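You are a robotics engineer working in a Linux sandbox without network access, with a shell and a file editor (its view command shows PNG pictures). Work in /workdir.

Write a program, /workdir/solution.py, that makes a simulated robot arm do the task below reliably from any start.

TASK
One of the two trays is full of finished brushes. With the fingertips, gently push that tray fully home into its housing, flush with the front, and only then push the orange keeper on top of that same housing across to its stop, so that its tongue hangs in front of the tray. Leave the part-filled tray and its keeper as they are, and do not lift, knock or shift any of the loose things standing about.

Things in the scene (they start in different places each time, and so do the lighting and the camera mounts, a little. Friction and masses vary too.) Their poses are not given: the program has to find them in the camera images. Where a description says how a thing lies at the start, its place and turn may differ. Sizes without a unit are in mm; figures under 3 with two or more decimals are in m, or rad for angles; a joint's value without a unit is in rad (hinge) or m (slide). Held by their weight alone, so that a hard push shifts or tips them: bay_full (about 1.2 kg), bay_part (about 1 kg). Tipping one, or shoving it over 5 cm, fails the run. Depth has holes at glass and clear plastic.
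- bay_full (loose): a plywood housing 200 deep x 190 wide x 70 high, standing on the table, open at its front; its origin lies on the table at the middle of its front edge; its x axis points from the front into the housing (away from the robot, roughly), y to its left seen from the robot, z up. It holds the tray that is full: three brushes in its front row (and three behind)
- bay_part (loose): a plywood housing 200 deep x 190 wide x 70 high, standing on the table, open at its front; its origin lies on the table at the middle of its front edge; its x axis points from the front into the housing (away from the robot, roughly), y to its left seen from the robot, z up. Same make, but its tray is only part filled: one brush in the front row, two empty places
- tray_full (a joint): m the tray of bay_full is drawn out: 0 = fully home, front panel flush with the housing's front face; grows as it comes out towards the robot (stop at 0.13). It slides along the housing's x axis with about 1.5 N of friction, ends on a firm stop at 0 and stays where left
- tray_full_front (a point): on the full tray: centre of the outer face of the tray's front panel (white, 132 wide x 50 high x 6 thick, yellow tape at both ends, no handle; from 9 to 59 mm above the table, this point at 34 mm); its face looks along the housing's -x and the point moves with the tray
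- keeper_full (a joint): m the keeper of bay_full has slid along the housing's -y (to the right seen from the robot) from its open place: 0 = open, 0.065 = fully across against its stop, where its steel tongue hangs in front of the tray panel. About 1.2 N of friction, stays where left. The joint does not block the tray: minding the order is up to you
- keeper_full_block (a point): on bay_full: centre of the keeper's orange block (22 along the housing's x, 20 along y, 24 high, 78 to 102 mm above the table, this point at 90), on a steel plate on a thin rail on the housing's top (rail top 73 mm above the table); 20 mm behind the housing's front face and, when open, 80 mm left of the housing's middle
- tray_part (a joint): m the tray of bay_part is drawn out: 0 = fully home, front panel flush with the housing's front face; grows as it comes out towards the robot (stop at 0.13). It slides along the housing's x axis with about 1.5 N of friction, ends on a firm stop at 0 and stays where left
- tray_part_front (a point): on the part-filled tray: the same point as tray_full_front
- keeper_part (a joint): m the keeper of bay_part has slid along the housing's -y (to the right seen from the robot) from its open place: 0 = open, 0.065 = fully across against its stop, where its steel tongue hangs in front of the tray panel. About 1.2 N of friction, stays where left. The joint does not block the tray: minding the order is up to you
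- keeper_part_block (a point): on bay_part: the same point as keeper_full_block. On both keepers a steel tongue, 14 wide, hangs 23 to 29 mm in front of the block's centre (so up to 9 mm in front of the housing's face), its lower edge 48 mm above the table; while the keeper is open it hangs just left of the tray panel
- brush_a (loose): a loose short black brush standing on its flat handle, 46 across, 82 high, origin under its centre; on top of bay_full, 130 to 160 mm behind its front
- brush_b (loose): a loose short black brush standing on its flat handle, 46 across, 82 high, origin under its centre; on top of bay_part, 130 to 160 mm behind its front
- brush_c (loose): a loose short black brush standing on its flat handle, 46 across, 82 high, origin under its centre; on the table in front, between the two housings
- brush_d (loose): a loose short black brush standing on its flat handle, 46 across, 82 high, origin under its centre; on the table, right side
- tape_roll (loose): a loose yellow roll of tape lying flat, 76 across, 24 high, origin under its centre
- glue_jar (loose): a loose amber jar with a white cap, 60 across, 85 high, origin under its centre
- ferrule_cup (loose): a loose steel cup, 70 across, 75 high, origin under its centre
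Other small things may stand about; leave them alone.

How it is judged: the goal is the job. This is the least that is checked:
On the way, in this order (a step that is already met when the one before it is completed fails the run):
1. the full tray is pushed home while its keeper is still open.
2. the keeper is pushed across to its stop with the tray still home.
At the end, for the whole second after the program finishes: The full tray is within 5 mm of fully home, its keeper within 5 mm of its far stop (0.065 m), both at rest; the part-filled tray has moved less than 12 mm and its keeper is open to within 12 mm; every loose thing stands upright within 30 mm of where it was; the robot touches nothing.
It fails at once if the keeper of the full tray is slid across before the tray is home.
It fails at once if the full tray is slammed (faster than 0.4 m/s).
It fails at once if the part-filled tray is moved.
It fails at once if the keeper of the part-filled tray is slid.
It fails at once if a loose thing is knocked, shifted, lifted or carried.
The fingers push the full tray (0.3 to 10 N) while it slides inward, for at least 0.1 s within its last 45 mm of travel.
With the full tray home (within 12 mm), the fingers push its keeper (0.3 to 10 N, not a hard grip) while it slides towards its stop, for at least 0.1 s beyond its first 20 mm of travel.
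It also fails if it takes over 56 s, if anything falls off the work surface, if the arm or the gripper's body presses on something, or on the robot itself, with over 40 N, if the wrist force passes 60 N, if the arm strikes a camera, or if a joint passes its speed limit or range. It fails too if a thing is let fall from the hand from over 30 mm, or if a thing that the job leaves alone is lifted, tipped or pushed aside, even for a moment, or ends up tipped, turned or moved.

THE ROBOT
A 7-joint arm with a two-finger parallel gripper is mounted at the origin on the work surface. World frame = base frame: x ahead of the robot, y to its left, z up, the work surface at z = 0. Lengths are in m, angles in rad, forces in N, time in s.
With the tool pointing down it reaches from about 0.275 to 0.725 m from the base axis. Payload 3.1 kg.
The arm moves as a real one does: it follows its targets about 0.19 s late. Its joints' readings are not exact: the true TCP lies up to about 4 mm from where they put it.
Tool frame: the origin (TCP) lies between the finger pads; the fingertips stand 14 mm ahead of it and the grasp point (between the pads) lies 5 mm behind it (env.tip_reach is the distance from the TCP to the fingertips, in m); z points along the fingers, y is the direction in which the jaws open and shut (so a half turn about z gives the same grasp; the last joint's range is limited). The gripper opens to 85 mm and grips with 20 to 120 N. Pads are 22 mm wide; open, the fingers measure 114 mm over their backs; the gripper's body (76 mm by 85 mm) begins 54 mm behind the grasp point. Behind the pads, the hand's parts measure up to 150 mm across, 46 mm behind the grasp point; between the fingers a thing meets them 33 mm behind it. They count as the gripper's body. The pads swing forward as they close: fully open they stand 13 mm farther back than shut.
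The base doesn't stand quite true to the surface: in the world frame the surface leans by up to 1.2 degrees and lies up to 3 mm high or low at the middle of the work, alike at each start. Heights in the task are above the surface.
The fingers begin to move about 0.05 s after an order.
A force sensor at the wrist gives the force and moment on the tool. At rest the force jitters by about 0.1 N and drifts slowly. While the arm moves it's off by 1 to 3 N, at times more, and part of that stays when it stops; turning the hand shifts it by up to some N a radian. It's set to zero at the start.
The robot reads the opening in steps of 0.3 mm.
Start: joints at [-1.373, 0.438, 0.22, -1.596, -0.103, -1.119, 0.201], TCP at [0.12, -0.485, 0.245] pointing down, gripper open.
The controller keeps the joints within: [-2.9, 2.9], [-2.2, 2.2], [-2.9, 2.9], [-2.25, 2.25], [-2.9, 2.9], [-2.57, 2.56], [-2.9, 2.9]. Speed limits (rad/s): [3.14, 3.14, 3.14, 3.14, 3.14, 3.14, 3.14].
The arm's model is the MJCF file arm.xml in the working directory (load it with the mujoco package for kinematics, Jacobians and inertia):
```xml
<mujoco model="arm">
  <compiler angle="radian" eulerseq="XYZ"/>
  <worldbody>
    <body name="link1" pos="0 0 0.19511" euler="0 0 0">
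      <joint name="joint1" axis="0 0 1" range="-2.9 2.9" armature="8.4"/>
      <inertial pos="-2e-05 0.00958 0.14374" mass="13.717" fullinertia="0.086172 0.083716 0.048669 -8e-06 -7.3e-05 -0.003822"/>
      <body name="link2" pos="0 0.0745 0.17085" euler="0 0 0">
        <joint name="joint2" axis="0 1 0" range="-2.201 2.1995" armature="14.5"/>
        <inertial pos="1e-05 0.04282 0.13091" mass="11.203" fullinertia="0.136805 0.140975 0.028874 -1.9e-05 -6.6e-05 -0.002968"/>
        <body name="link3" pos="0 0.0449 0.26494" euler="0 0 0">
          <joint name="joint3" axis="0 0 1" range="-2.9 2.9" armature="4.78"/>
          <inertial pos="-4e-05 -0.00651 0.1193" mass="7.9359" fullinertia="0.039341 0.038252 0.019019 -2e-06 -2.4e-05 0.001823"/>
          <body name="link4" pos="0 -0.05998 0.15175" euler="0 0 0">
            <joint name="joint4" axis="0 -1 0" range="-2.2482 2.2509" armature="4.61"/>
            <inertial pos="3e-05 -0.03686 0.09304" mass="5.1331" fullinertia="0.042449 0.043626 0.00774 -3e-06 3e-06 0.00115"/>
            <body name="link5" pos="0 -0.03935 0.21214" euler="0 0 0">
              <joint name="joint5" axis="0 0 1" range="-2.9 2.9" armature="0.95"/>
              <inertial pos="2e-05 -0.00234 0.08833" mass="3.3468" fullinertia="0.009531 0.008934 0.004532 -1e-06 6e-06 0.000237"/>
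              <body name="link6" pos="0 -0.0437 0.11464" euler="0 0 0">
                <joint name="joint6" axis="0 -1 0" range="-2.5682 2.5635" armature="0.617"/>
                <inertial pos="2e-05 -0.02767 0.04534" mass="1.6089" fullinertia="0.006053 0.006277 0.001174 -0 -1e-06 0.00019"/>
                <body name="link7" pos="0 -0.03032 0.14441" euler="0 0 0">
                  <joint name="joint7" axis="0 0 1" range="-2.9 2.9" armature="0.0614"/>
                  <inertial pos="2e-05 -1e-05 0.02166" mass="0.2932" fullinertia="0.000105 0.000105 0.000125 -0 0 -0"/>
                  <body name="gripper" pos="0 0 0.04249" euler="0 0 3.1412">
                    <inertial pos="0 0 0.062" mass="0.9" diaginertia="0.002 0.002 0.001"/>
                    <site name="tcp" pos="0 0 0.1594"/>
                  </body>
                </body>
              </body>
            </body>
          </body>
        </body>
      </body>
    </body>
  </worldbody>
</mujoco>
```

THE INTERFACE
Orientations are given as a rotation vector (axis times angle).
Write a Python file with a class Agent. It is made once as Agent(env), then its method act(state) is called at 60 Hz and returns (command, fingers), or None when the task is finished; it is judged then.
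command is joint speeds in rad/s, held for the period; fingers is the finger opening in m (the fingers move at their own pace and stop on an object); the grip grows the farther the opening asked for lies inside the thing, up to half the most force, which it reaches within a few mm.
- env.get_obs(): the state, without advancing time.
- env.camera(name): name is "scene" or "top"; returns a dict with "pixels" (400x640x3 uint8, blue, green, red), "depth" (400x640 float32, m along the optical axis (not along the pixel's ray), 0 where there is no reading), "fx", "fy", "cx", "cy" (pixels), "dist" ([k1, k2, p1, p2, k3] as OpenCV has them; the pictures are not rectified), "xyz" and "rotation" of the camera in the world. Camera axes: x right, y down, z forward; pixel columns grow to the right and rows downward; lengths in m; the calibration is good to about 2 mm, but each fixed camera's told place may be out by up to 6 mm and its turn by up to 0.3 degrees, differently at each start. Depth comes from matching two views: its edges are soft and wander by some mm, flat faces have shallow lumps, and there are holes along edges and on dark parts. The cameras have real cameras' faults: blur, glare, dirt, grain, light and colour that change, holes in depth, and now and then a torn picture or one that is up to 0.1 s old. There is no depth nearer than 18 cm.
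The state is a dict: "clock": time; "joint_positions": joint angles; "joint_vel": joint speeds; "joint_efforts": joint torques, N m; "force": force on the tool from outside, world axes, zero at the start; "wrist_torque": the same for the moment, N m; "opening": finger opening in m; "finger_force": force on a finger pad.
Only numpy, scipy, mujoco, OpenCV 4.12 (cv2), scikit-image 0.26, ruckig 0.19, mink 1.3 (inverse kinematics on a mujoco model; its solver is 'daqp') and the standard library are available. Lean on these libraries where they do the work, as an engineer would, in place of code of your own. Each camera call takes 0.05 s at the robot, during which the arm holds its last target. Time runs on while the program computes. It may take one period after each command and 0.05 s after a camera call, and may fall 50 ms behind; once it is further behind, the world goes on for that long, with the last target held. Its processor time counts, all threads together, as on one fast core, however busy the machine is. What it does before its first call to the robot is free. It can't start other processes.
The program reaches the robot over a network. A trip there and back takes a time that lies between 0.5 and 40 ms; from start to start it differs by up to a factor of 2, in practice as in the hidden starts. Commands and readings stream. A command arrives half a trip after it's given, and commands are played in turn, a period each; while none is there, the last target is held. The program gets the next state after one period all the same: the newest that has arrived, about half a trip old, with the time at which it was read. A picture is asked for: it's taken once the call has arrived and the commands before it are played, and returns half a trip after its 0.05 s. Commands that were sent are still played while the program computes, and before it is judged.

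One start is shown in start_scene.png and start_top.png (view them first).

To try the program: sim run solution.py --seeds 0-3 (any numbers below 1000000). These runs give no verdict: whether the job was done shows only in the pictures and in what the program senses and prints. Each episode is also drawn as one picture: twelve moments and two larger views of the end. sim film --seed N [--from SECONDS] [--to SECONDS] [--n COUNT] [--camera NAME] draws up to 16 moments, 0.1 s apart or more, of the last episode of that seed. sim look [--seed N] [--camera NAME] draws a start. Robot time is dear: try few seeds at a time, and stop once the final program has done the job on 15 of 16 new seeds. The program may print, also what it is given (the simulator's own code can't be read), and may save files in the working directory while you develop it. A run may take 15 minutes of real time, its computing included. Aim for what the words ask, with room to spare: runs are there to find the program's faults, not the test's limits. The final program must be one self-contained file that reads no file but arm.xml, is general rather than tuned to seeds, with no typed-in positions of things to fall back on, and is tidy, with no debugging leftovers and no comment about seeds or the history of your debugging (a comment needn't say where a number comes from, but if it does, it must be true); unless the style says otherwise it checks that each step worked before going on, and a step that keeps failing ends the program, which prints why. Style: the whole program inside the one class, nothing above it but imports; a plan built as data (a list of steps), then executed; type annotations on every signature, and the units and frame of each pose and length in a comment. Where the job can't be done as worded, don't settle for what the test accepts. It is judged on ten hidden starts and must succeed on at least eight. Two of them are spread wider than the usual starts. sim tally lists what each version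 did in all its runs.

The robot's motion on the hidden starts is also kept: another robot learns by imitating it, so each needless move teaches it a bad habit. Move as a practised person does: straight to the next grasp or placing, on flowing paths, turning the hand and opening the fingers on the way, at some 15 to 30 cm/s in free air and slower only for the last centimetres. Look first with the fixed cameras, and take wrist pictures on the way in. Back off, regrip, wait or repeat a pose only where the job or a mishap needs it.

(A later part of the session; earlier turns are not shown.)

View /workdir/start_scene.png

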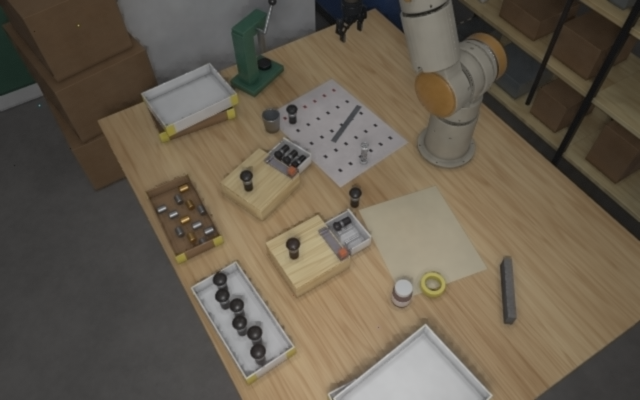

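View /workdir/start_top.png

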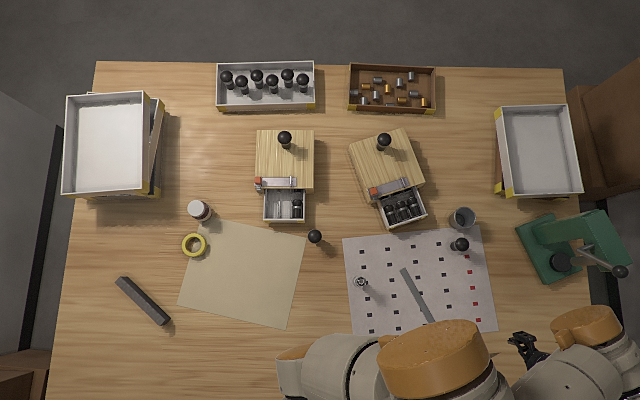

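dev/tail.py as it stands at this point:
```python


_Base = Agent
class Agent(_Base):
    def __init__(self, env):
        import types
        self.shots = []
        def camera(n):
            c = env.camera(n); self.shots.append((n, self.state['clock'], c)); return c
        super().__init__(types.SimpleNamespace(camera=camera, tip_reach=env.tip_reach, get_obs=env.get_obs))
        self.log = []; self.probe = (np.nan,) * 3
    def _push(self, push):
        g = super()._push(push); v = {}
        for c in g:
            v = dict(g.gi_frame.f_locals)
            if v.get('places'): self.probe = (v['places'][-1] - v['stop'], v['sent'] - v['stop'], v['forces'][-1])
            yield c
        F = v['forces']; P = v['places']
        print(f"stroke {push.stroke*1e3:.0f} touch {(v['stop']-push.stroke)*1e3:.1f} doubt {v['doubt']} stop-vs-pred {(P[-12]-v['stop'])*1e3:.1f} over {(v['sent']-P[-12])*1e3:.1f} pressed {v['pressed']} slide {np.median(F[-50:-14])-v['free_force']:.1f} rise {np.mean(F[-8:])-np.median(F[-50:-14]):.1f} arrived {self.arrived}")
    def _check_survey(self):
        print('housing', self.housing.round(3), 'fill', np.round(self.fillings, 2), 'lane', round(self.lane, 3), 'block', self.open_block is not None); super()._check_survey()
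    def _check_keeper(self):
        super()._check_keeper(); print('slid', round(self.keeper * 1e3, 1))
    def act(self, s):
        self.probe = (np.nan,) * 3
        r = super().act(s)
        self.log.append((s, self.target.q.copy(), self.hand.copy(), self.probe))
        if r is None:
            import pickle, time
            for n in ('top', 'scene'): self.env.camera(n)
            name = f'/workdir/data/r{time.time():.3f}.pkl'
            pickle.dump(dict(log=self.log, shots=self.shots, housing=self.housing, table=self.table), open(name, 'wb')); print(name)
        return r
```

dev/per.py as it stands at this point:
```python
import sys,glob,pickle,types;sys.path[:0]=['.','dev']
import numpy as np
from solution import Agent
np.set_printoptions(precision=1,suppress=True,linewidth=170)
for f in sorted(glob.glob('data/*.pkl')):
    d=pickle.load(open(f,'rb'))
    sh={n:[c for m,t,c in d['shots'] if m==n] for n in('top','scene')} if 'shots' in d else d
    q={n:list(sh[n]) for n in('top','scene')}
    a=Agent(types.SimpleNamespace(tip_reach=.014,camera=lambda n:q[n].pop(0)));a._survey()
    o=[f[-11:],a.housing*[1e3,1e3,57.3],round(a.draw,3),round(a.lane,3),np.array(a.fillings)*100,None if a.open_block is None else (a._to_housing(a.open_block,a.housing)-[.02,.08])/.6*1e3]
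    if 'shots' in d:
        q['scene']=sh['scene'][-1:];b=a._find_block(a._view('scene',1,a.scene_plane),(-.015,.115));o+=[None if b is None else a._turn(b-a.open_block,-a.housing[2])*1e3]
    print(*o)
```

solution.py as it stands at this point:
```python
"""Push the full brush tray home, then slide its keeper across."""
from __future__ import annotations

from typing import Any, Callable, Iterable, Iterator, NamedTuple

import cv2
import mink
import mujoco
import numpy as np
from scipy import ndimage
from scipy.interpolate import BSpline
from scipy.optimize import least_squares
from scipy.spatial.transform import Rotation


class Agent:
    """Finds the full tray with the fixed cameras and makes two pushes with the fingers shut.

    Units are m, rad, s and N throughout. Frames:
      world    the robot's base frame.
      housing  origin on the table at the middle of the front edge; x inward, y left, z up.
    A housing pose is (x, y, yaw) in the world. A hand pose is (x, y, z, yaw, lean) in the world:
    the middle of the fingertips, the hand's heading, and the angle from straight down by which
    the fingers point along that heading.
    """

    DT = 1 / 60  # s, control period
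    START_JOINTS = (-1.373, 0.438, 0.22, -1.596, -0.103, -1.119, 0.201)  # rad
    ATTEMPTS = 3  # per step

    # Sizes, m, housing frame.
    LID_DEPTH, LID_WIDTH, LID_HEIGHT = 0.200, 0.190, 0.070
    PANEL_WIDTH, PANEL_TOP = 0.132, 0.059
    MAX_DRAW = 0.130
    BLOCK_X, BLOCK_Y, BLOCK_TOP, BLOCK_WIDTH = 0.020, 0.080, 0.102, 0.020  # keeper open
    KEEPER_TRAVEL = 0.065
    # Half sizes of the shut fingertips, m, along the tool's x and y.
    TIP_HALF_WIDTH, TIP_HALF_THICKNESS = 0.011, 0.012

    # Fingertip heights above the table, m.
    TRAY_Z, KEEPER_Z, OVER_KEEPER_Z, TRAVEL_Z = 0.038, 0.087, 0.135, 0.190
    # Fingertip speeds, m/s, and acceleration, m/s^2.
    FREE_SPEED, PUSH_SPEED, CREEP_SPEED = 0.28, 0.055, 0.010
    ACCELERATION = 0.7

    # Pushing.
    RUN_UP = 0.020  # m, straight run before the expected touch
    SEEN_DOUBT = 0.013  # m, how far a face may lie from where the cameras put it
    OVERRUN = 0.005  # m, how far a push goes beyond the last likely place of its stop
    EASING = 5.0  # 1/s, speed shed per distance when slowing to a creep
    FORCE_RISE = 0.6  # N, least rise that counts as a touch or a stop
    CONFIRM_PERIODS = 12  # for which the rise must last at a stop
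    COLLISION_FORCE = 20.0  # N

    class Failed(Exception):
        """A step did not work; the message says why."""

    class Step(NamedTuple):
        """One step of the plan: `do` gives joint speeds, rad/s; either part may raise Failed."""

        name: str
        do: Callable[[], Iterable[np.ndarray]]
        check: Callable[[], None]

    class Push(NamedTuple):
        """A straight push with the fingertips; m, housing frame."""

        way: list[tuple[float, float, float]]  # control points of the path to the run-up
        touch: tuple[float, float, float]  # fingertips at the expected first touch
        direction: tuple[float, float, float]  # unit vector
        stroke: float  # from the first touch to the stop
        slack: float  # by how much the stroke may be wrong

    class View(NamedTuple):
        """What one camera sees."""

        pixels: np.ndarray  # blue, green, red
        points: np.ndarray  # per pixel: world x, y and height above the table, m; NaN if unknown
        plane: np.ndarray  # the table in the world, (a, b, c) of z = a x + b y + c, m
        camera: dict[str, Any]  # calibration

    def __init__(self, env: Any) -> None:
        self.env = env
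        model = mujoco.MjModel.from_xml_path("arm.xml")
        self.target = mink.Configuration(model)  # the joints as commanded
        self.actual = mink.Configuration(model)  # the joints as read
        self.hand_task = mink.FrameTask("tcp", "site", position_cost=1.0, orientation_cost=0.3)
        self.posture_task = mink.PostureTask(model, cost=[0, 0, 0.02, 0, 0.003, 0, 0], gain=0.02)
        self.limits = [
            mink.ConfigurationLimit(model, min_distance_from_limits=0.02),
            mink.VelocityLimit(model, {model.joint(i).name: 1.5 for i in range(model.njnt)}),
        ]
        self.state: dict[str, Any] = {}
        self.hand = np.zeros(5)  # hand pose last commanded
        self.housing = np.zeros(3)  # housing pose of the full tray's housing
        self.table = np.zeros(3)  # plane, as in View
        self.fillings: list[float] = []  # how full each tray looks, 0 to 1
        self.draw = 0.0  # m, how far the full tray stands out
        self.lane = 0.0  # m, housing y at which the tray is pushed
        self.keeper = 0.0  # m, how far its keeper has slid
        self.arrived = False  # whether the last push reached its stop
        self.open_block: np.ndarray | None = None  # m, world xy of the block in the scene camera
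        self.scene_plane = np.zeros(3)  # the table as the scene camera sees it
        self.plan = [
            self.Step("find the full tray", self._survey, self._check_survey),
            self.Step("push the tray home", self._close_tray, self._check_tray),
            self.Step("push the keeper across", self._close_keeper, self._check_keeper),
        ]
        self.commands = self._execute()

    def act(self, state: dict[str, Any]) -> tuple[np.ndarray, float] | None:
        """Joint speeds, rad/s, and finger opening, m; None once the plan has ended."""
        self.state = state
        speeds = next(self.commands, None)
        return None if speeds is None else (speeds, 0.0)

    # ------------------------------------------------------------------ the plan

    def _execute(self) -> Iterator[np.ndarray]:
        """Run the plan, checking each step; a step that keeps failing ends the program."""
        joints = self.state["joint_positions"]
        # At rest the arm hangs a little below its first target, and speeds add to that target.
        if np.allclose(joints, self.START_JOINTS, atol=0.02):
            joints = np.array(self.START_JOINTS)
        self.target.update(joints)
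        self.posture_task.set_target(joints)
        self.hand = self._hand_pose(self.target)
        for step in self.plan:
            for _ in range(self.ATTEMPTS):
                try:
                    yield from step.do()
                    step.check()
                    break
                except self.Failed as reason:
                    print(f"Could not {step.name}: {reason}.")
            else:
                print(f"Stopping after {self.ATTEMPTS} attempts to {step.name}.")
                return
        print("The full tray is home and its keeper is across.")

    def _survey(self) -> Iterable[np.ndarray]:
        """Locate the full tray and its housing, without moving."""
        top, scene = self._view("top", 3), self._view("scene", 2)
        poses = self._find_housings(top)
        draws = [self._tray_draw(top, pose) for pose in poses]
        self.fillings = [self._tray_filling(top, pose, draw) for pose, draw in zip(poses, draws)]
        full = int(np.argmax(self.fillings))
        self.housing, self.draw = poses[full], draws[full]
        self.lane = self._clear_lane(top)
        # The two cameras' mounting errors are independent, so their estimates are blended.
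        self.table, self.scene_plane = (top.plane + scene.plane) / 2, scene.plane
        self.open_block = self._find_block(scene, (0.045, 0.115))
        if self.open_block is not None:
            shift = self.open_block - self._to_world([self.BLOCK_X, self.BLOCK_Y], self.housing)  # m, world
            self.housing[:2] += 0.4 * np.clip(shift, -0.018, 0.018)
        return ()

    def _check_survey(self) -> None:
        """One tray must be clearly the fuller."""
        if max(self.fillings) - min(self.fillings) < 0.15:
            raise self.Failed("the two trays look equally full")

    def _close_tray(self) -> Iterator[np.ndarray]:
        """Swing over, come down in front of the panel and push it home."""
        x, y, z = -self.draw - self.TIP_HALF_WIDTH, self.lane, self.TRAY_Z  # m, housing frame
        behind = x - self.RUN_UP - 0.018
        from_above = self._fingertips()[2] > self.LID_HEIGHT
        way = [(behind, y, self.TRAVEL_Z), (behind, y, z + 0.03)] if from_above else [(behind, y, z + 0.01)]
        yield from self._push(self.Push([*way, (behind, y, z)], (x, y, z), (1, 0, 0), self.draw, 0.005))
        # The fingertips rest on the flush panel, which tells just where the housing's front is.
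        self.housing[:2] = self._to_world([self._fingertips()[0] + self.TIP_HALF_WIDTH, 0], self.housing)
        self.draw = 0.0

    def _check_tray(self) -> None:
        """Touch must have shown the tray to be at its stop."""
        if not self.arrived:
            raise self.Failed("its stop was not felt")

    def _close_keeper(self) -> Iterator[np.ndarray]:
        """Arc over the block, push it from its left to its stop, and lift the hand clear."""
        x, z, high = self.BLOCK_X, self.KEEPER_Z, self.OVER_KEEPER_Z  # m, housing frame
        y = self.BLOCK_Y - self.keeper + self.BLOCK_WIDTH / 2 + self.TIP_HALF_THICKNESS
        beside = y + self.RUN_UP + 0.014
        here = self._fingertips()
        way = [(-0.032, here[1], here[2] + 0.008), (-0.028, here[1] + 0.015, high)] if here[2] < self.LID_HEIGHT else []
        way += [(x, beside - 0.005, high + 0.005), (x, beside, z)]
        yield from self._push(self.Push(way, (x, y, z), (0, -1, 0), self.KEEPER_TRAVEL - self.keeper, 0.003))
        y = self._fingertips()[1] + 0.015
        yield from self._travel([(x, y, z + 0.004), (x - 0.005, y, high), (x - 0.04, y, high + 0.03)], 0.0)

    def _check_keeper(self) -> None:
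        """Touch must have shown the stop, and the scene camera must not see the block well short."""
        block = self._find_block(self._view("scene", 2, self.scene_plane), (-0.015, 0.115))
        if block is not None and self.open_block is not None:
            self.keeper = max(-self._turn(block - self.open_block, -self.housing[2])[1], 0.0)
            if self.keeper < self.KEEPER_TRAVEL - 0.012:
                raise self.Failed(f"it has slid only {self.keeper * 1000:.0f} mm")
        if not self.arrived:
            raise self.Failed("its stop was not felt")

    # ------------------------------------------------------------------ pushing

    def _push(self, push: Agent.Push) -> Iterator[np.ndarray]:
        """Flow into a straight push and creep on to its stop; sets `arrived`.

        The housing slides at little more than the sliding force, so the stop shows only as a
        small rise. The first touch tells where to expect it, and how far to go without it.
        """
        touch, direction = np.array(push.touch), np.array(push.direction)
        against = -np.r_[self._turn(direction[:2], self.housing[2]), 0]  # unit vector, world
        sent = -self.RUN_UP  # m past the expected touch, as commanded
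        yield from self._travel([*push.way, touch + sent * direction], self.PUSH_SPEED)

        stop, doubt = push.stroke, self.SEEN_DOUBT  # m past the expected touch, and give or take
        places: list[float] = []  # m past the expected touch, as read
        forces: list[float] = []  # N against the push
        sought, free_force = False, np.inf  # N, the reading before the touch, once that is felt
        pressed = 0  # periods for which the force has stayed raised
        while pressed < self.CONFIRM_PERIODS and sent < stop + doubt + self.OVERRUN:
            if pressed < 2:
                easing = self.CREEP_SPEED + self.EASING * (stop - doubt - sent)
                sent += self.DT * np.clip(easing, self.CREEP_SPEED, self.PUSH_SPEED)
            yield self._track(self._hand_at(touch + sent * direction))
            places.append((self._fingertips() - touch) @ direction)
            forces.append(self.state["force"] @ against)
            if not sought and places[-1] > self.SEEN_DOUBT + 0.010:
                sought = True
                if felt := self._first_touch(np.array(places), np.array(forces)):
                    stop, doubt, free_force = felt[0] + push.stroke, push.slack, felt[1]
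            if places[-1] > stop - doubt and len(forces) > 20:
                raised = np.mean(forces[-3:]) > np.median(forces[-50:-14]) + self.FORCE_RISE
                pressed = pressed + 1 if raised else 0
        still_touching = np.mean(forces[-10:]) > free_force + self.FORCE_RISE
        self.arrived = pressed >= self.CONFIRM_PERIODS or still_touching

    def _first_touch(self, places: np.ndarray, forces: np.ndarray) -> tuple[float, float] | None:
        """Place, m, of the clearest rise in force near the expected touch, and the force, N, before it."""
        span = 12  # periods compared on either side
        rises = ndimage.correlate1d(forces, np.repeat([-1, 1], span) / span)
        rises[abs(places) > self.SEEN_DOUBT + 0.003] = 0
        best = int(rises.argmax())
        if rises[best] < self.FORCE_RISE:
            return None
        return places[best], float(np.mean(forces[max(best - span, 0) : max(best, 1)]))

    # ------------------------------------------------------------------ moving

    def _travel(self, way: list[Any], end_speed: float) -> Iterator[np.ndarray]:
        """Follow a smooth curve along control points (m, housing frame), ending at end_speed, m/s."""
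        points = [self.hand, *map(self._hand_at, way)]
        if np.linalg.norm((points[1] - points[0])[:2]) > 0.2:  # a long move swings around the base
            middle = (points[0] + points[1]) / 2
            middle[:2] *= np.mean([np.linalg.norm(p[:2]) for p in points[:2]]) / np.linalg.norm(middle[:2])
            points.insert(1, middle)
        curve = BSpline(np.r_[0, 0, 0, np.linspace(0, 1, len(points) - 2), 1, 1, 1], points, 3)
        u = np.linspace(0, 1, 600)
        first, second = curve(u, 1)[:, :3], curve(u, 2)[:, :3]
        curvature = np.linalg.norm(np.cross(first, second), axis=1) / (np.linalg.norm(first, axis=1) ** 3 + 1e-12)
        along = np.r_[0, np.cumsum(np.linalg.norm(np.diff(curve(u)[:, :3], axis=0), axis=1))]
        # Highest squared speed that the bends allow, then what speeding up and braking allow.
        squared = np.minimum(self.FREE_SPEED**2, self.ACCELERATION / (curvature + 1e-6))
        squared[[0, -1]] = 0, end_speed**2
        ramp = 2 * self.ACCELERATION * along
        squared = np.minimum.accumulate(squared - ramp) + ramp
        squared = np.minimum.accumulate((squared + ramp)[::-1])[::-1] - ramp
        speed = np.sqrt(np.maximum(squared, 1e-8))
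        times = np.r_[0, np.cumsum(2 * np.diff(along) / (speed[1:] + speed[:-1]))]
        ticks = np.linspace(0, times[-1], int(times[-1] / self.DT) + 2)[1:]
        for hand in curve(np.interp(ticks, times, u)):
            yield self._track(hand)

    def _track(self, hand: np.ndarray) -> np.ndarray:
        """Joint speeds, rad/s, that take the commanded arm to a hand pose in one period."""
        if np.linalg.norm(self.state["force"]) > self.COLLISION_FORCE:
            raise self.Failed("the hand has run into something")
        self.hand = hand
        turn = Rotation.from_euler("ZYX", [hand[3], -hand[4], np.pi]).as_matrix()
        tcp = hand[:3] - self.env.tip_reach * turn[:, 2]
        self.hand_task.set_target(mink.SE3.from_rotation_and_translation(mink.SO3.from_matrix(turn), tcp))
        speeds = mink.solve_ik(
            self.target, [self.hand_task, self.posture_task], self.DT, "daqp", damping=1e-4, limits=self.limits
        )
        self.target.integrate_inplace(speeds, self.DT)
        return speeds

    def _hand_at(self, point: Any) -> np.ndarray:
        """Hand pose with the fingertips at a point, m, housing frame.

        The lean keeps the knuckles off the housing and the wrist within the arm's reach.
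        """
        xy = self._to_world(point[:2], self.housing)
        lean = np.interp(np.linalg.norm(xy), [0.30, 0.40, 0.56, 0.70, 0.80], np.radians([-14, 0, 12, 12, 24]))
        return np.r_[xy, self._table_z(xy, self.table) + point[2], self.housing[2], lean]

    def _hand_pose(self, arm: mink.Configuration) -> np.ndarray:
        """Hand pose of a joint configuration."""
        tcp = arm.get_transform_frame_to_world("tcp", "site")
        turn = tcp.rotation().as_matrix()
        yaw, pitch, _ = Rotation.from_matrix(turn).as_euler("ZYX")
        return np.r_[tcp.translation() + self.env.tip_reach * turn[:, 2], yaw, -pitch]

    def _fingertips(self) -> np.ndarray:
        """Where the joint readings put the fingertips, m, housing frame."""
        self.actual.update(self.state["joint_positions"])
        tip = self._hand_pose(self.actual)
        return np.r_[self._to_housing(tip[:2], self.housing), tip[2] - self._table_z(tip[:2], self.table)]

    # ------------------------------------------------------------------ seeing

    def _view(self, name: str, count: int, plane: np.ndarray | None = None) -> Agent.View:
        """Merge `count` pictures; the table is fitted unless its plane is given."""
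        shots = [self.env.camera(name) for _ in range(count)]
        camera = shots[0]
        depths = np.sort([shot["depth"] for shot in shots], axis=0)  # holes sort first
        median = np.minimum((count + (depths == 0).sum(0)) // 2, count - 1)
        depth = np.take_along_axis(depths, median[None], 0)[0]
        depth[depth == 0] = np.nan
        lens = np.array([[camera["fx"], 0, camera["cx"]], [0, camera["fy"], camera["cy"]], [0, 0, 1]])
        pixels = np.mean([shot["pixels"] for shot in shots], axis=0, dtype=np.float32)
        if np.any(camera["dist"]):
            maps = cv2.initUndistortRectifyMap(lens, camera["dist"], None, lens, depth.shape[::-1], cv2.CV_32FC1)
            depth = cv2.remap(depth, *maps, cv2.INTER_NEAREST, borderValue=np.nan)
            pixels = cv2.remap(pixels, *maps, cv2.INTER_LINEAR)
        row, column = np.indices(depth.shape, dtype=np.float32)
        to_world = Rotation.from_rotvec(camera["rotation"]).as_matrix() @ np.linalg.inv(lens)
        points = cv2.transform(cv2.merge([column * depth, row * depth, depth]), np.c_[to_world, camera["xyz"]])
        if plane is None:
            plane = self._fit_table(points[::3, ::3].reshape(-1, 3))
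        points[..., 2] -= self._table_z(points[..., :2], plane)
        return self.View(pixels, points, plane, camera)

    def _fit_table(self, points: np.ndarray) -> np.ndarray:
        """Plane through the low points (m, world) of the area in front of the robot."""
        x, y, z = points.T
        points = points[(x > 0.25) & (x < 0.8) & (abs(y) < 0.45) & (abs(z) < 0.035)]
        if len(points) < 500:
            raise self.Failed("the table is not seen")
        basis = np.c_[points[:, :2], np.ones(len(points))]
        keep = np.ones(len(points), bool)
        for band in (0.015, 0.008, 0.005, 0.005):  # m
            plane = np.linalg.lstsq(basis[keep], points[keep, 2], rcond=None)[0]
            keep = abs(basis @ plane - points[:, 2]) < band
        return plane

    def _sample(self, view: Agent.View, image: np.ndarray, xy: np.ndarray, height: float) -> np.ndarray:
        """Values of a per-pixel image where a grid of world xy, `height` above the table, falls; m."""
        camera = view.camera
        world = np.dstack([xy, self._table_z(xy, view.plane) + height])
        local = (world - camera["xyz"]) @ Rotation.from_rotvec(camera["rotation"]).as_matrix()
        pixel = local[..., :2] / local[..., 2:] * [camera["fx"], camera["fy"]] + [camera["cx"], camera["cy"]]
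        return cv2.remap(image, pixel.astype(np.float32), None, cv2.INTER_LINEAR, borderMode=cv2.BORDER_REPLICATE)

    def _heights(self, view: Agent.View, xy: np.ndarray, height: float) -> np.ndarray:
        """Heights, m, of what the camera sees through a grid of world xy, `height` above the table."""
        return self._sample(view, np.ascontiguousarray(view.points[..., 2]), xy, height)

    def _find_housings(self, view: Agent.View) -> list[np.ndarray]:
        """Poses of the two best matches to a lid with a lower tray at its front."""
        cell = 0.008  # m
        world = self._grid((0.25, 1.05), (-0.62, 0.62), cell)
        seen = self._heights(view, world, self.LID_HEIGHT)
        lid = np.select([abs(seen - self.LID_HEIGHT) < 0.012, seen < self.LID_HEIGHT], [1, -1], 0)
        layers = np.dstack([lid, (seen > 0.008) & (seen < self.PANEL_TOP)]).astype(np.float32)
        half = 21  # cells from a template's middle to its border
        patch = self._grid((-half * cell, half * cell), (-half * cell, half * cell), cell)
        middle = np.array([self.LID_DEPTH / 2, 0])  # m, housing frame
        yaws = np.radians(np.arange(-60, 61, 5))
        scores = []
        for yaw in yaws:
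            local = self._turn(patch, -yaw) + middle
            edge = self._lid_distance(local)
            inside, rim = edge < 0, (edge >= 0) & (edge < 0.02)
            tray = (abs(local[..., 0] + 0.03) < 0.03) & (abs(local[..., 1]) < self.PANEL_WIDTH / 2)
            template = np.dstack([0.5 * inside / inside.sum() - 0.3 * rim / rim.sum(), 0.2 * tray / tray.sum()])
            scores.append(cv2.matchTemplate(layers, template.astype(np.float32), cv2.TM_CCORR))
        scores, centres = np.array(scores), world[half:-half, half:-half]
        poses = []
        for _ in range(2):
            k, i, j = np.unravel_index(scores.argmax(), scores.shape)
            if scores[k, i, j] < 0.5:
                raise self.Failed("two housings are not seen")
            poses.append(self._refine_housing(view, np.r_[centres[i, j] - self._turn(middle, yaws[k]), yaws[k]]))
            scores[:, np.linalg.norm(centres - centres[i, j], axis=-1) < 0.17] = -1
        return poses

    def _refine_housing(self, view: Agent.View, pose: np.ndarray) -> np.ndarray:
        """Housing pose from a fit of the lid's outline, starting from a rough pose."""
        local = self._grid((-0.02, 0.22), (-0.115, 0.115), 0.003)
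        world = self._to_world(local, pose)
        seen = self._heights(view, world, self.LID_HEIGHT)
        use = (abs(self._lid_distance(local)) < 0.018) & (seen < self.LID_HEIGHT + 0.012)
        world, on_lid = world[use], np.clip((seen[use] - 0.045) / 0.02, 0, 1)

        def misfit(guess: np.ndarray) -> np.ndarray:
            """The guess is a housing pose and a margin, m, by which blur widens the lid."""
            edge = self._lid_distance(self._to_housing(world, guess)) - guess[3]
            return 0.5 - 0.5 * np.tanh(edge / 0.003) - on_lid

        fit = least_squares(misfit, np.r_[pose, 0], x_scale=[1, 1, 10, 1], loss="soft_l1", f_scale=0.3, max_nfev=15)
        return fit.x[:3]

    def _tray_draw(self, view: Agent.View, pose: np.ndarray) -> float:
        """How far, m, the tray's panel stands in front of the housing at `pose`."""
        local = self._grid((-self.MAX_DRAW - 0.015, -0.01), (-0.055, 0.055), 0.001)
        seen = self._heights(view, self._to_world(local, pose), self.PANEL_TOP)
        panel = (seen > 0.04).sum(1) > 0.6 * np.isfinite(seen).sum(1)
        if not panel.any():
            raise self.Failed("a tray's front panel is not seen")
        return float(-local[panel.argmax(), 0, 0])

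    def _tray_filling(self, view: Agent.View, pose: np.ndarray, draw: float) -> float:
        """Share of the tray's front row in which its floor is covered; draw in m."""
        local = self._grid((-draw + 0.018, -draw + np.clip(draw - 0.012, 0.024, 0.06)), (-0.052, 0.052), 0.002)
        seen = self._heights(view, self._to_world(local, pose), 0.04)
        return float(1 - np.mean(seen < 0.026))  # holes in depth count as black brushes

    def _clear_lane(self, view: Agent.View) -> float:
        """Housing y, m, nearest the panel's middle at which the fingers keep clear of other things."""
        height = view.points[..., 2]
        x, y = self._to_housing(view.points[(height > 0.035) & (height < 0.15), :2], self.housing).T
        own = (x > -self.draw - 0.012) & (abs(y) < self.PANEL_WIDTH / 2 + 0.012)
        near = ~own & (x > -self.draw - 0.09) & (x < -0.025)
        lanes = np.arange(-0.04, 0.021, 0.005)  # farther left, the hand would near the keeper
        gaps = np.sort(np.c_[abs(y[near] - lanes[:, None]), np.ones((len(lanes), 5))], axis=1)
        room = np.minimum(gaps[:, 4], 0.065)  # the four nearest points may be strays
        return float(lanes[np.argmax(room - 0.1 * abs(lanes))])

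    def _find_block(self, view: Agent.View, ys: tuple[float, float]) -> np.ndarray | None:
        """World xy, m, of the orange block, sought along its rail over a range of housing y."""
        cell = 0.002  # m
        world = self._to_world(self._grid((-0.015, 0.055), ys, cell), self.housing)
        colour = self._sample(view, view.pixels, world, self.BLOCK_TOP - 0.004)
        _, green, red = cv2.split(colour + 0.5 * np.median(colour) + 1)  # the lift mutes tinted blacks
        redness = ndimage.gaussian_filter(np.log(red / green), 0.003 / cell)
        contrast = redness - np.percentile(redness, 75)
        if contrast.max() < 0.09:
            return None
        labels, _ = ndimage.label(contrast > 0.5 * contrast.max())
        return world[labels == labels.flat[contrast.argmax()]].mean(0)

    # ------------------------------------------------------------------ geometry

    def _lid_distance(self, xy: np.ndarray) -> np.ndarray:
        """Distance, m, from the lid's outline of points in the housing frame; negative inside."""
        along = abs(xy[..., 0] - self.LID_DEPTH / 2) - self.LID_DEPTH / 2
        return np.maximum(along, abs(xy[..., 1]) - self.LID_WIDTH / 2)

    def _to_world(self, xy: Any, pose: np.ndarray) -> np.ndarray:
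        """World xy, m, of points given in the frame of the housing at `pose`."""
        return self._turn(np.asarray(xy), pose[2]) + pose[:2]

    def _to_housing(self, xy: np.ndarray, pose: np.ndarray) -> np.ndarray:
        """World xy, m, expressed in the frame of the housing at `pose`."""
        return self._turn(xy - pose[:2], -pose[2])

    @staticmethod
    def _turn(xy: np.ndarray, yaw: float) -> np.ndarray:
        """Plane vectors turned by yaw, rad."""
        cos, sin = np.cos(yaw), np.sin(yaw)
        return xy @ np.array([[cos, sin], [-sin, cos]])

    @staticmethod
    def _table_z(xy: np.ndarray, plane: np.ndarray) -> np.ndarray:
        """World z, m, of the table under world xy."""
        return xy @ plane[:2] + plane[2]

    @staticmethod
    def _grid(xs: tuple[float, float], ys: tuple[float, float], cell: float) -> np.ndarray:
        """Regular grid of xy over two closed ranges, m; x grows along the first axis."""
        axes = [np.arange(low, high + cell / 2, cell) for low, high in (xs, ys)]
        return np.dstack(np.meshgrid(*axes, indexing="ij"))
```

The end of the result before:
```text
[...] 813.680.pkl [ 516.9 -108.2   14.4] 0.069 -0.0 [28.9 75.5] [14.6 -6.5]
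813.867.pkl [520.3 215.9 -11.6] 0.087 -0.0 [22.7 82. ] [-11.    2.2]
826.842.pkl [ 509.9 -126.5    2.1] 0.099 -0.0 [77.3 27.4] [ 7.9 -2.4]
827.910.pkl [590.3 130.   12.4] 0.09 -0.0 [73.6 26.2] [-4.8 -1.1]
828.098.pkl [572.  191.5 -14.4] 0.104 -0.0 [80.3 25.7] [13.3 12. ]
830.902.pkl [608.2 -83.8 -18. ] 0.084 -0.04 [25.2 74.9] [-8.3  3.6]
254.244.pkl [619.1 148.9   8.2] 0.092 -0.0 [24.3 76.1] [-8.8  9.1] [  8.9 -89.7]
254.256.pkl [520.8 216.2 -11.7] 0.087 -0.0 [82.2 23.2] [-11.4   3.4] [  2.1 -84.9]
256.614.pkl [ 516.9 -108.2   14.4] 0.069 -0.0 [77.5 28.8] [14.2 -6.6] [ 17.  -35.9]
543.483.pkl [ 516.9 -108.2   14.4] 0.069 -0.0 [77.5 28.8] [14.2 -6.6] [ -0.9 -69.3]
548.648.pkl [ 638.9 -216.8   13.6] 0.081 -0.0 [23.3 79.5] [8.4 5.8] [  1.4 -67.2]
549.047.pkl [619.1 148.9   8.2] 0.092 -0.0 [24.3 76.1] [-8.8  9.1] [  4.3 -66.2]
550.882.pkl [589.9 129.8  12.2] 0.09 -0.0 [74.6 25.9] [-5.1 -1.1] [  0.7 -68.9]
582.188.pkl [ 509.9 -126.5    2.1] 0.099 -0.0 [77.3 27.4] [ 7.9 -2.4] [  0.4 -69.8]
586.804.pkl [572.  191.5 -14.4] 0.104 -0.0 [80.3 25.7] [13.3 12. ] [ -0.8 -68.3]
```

```bash
cd /workdir; python - <<'E'
s=open('solution.py').read()
def rep(a,b):
    global s
    assert s.count(a)==1,a
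    s=s.replace(a,b)
i=s.index('    def _clear_lane');j=s.index('    def _find_block')
s=s[:i]+'''    def _clear_approach(self, view: Agent.View) -> tuple[float, float]:
        """Lane and stand-off, m, that keep the fingers clear of whatever stands before the tray."""
        height = view.points[..., 2]
        x, y = self._to_housing(view.points[(height > 0.035) & (height < 0.15), :2], self.housing).T
        own = (x > -self.draw - 0.012) & (abs(y) < self.PANEL_WIDTH / 2 + 0.012)
        others = ~own & (x > -0.3) & (x < -0.025) & (abs(y) < 0.15)
        x, y = x[others], y[others]

        def merit(choice: tuple[float, float]) -> float:
            """Room for the fingers, m, up to what is ample, less a little for an unusual choice."""
            lane, stand_off = choice
            rear = -self.draw - stand_off - 2 * self.TIP_HALF_WIDTH  # m, housing x
            gaps = np.hypot(np.maximum(rear - x, 0), y - lane)
            room = np.sort(np.r_[gaps, np.full(4, 0.055)])[3]  # the three nearest points may be strays
            return room - 0.1 * abs(lane) + 0.1 * stand_off

        return max(product(np.linspace(-0.045, 0.045, 19), (0.020, 0.028, 0.036)), key=merit)

'''+s[j:]
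rep("from typing","from itertools import product\nfrom typing")
rep("self.lane = self._clear_lane(top)","self.lane, self.stand_off = self._clear_approach(top)")
rep('''        self.lane = 0.0  # m, housing y at which the tray is pushed
''','''        self.lane = 0.0  # m, housing y at which the fingers meet its panel
        self.stand_off = 0.0  # m, how far before the panel they come down
''')
i=s.index('    def _close_tray');j=s.index('        # The fingertips rest on the flush')
s=s[:i]+'''    def _close_tray(self) -> Iterator[np.ndarray]:
        """Swing over, come down in front of the panel and push it home."""
        x, y, z = -self.draw - self.TIP_HALF_WIDTH, self.lane, self.TRAY_Z  # m, housing frame
        veer = min(self.LEFTMOST_AT_HOME - y, 0) / max(self.draw, 0.05)
        start = (x - self.stand_off, y - veer * self.stand_off)
        from_above = self._fingertips()[2] > self.LID_HEIGHT
        heights = (self.TRAVEL_Z, z + 0.03, z) if from_above else (z + 0.01, z)
        way = [(*start, height) for height in heights]
        yield from self._push(self.Push(way, self.stand_off / 2, (x, y, z), (1, 0, 0), veer, self.draw, 0.005))
'''+s[j:]
rep("self.draw = 0.0\n\n","self.draw, self.lane = 0.0, min(y, self.LEFTMOST_AT_HOME)\n\n")
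rep("beside = y + self.RUN_UP + 0.014","beside = y + 0.032")
rep('''        yield from self._push(self.Push(way, (x, y, z), (0, -1, 0), self.KEEPER_TRAVEL - self.keeper, 0.003))
''','''        stroke = max(self.KEEPER_TRAVEL - self.keeper, 0.0)
        yield from self._push(self.Push(way, 0.018, (x, y, z), (0, -1, 0), 0.0, stroke, 0.003))
''')
rep("    RUN_UP = 0.020  # m, straight run before the expected touch\n","    LEFTMOST_AT_HOME = 0.020  # m, housing y; farther left the knuckles would near the open keeper\n")
rep('''        touch: tuple[float, float, float]  # fingertips at the expected first touch
        direction: tuple[float, float, float]  # unit vector
''','''        run_up: float  # straight run before the expected touch
        touch: tuple[float, float, float]  # fingertips at the expected first touch
        direction: tuple[float, float, float]  # unit vector of the slide
        veer: float  # drift of the fingertips along y, per length pushed
''')
rep('''        sent = -self.RUN_UP  # m past the expected touch, as commanded
        yield from self._travel([*push.way, touch + sent * direction], self.PUSH_SPEED)''','''        course = direction + [0, push.veer, 0]
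        sent = -push.run_up  # m past the expected touch, as commanded
        yield from self._travel([*push.way, touch + sent * course], self.PUSH_SPEED)''')
rep("self._hand_at(touch + sent * direction)","self._hand_at(touch + sent * course)")
rep("0.038, 0.087","0.040, 0.087")
open('solution.py','w').write(s)
E
sed -i "s/round(self.lane, 3)/round(self.lane, 3), self.stand_off/" dev/tail.py; sed -i 's/round(a.lane,3)/round(a.lane,3),a.stand_off/' dev/per.py; python dev/per.py | head -8
cat > dev/kin.py <<'E'
import sys,types,itertools,io,contextlib;sys.path[:0]=['.']
import numpy as np
from solution import Agent
np.set_printoptions(precision=2,suppress=True,linewidth=170)
for (x,y),yaw,draw in itertools.product([(.46,-.06),(.46,.07),(.48,.34),(.48,-.33),(.69,.3),(.69,-.3)],(-35,35),(.05,.125)):
    class A(Agent):
        def _survey(s): s.housing=np.array([x,y,np.radians(yaw)]);s.draw=draw;s.stand_off=.036;s.fillings=[0,1];return ()
        def _check_keeper(s):pass
        def _check_tray(s):pass
    a=A(types.SimpleNamespace(tip_reach=.014));Q=[np.array(a.START_JOINTS)]*13;V=[];E=[]
    with contextlib.redirect_stdout(io.StringIO()):
      while (r:=a.act(dict(joint_positions=Q[-12],force=np.zeros(3)))) is not None:
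        Q.append(Q[-1]+r[0]/60);V.append(r[0]);E.append(a._hand_pose(a.target)-a.hand)
    V=np.array(V);E=abs(np.array(E));Q=np.array(Q)
    print(x,y,yaw,draw,'T',round(len(V)/60,1),'err mm',round(E[:,:3].max()*1e3,1),'deg',round(E[:,3:].max()*57,1),'v',abs(V).max(0),'acc',abs(np.diff(V,axis=0)*60).max().round(1),'q4',Q[:,3].min().round(2),Q[:,3].max().round(2),'q6',Q[:,5].max().round(2))
E
python dev/kin.py
```

```text
813.083.pkl [619.4 148.8   8.6] 0.092 0.0 0.036 [75.8 23.8] [-7.8 10. ]
813.591.pkl [ 638.7 -216.8   13.6] 0.081 0.0 0.036 [23.4 78.4] [8.2 5.7]
813.680.pkl [ 516.9 -108.2   14.4] 0.069 0.0 0.036 [28.9 75.5] [14.6 -6.5]
813.867.pkl [520.3 215.9 -11.6] 0.087 0.0 0.036 [22.7 82. ] [-11.    2.2]
826.842.pkl [ 509.9 -126.5    2.1] 0.099 0.0 0.036 [77.3 27.4] [ 7.9 -2.4]
827.910.pkl [590.3 130.   12.4] 0.09 0.0 0.036 [73.6 26.2] [-4.8 -1.1]
828.098.pkl [572.  191.5 -14.4] 0.104 0.0 0.036 [80.3 25.7] [13.3 12. ]
830.902.pkl [608.2 -83.8 -18. ] 0.084 -0.04 0.036 [25.2 74.9] [-8.3  3.6]
0.46 -0.06 -35 0.05 T 13.8 err mm 0.0 deg 0.0 v [0.69 0.63 0.15 0.45 0.49 0.84 0.58] acc 4.7 q4 -2.17 -1.6 q6 -0.41
0.46 -0.06 -35 0.125 T 15.2 err mm 0.0 deg 0.0 v [0.72 0.66 0.15 0.45 0.49 0.84 0.58] acc 4.7 q4 -2.19 -1.6 q6 -0.41
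0.46 -0.06 35 0.05 T 13.4 err mm 0.0 deg 0.0 v [0.66 0.64 0.17 0.43 0.48 0.86 0.67] acc 5.8 q4 -2.17 -1.6 q6 -0.41
0.46 -0.06 35 0.125 T 14.6 err mm 0.1 deg 0.0 v [0.76 0.85 0.85 0.47 0.58 0.92 0.9 ] acc 28.0 q4 -2.23 -1.6 q6 -0.41
0.46 0.07 -35 0.05 T 14.3 err mm 0.0 deg 0.0 v [0.72 0.61 0.15 0.63 0.46 0.8  0.54] acc 5.2 q4 -2.16 -1.6 q6 -0.42
0.46 0.07 -35 0.125 T 15.7 err mm 0.0 deg 0.0 v [0.76 0.64 0.14 0.63 0.46 0.82 0.53] acc 5.4 q4 -2.2 -1.6 q6 -0.41
0.46 0.07 35 0.05 T 13.9 err mm 0.0 deg 0.0 v [0.73 0.64 0.17 0.43 0.49 0.84 0.61] acc 5.1 q4 -2.2 -1.6 q6 -0.41
0.46 0.07 35 0.125 T 15.0 err mm 0.0 deg 0.0 v [0.87 0.83 0.73 0.45 0.4  0.87 0.61] acc 29.0 q4 -2.23 -1.6 q6 -0.41
0.48 0.34 -35 0.05 T 15.3 err mm 0.1 deg 0.0 v [0.71 0.62 0.11 1.25 0.28 0.71 0.63] acc 6.2 q4 -2.03 -0.91 q6 -0.74
0.48 0.34 -35 0.125 T 16.8 err mm 0.1 deg 0.0 v [0.73 0.62 0.11 1.25 0.26 0.71 0.66] acc 5.6 q4 -2.07 -0.91 q6 -0.74
0.48 0.34 35 0.05 T 14.9 err mm 0.0 deg 0.0 v [0.65 0.55 0.21 0.49 0.46 0.71 0.4 ] acc 4.5 q4 -2.04 -1.57 q6 -0.35
0.48 0.34 35 0.125 T 16.0 err mm 0.0 deg 0.0 v [0.74 0.6  0.19 0.49 0.47 0.77 0.4 ] acc 5.8 q4 -2.15 -1.57 q6 -0.35
0.48 -0.33 -35 0.05 T 13.1 err mm 0.0 deg 0.0 v [0.55 0.58 0.15 0.49 0.41 0.79 0.38] acc 4.3 q4 -2.01 -1.59 q6 -0.35
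0.48 -0.33 -35 0.125 T 14.4 err mm 0.0 deg 0.0 v [0.61 0.62 0.13 0.49 0.41 0.85 0.38] acc 4.3 q4 -2.13 -1.59 q6 -0.35
0.48 -0.33 35 0.05 T 12.9 err mm 0.0 deg 0.0 v [0.53 0.53 0.25 0.58 0.17 0.58 1.5 ] acc 8.6 q4 -1.86 -1.51 q6 -0.64
0.48 -0.33 35 0.125 T 14.1 err mm 0.3 deg 0.1 v [0.79 0.56 1.5  0.58 0.31 0.58 1.5 ] acc 17.3 q4 -1.86 -1.51 q6 -0.64
0.69 0.3 -35 0.05 T 15.4 err mm 19.3 deg 1.6 v [0.91 0.73 1.5  1.5  1.5  1.16 1.17] acc 180.0 q4 -1.88 0.31 q6 -0.93
0.69 0.3 -35 0.125 T 16.9 err mm 19.3 deg 1.6 v [0.91 0.74 1.5  1.5  1.5  1.16 1.17] acc 180.0 q4 -1.92 0.31 q6 -0.91
0.69 0.3 35 0.05 T 15.1 err mm 0.0 deg 0.0 v [0.58 0.41 0.12 0.43 0.16 0.65 0.44] acc 10.8 q4 -1.85 -1.12 q6 -0.63
0.69 0.3 35 0.125 T 16.2 err mm 0.0 deg 0.0 v [0.58 0.48 0.16 0.39 0.26 0.65 0.44] acc 8.2 q4 -1.9 -1.12 q6 -0.45
0.69 -0.3 -35 0.05 T 13.8 err mm 0.0 deg 0.0 v [0.53 0.44 0.11 0.5  0.33 0.64 0.37] acc 10.8 q4 -1.64 -0.98 q6 -0.62
0.69 -0.3 -35 0.125 T 15.1 err mm 0.0 deg 0.0 v [0.55 0.51 0.16 0.5  0.42 0.68 0.41] acc 8.3 q4 -1.8 -0.98 q6 -0.45
0.69 -0.3 35 0.05 T 13.7 err mm 0.0 deg 0.0 v [0.46 0.54 0.12 0.7  0.1  0.48 0.88] acc 4.6 q4 -1.6 -0.75 q6 -0.93
0.69 -0.3 35 0.125 T 14.8 err mm 0.0 deg 0.0 v [0.43 0.52 0.12 0.7  0.08 0.49 1.03] acc 5.5 q4 -1.6 -0.75 q6 -0.93
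```

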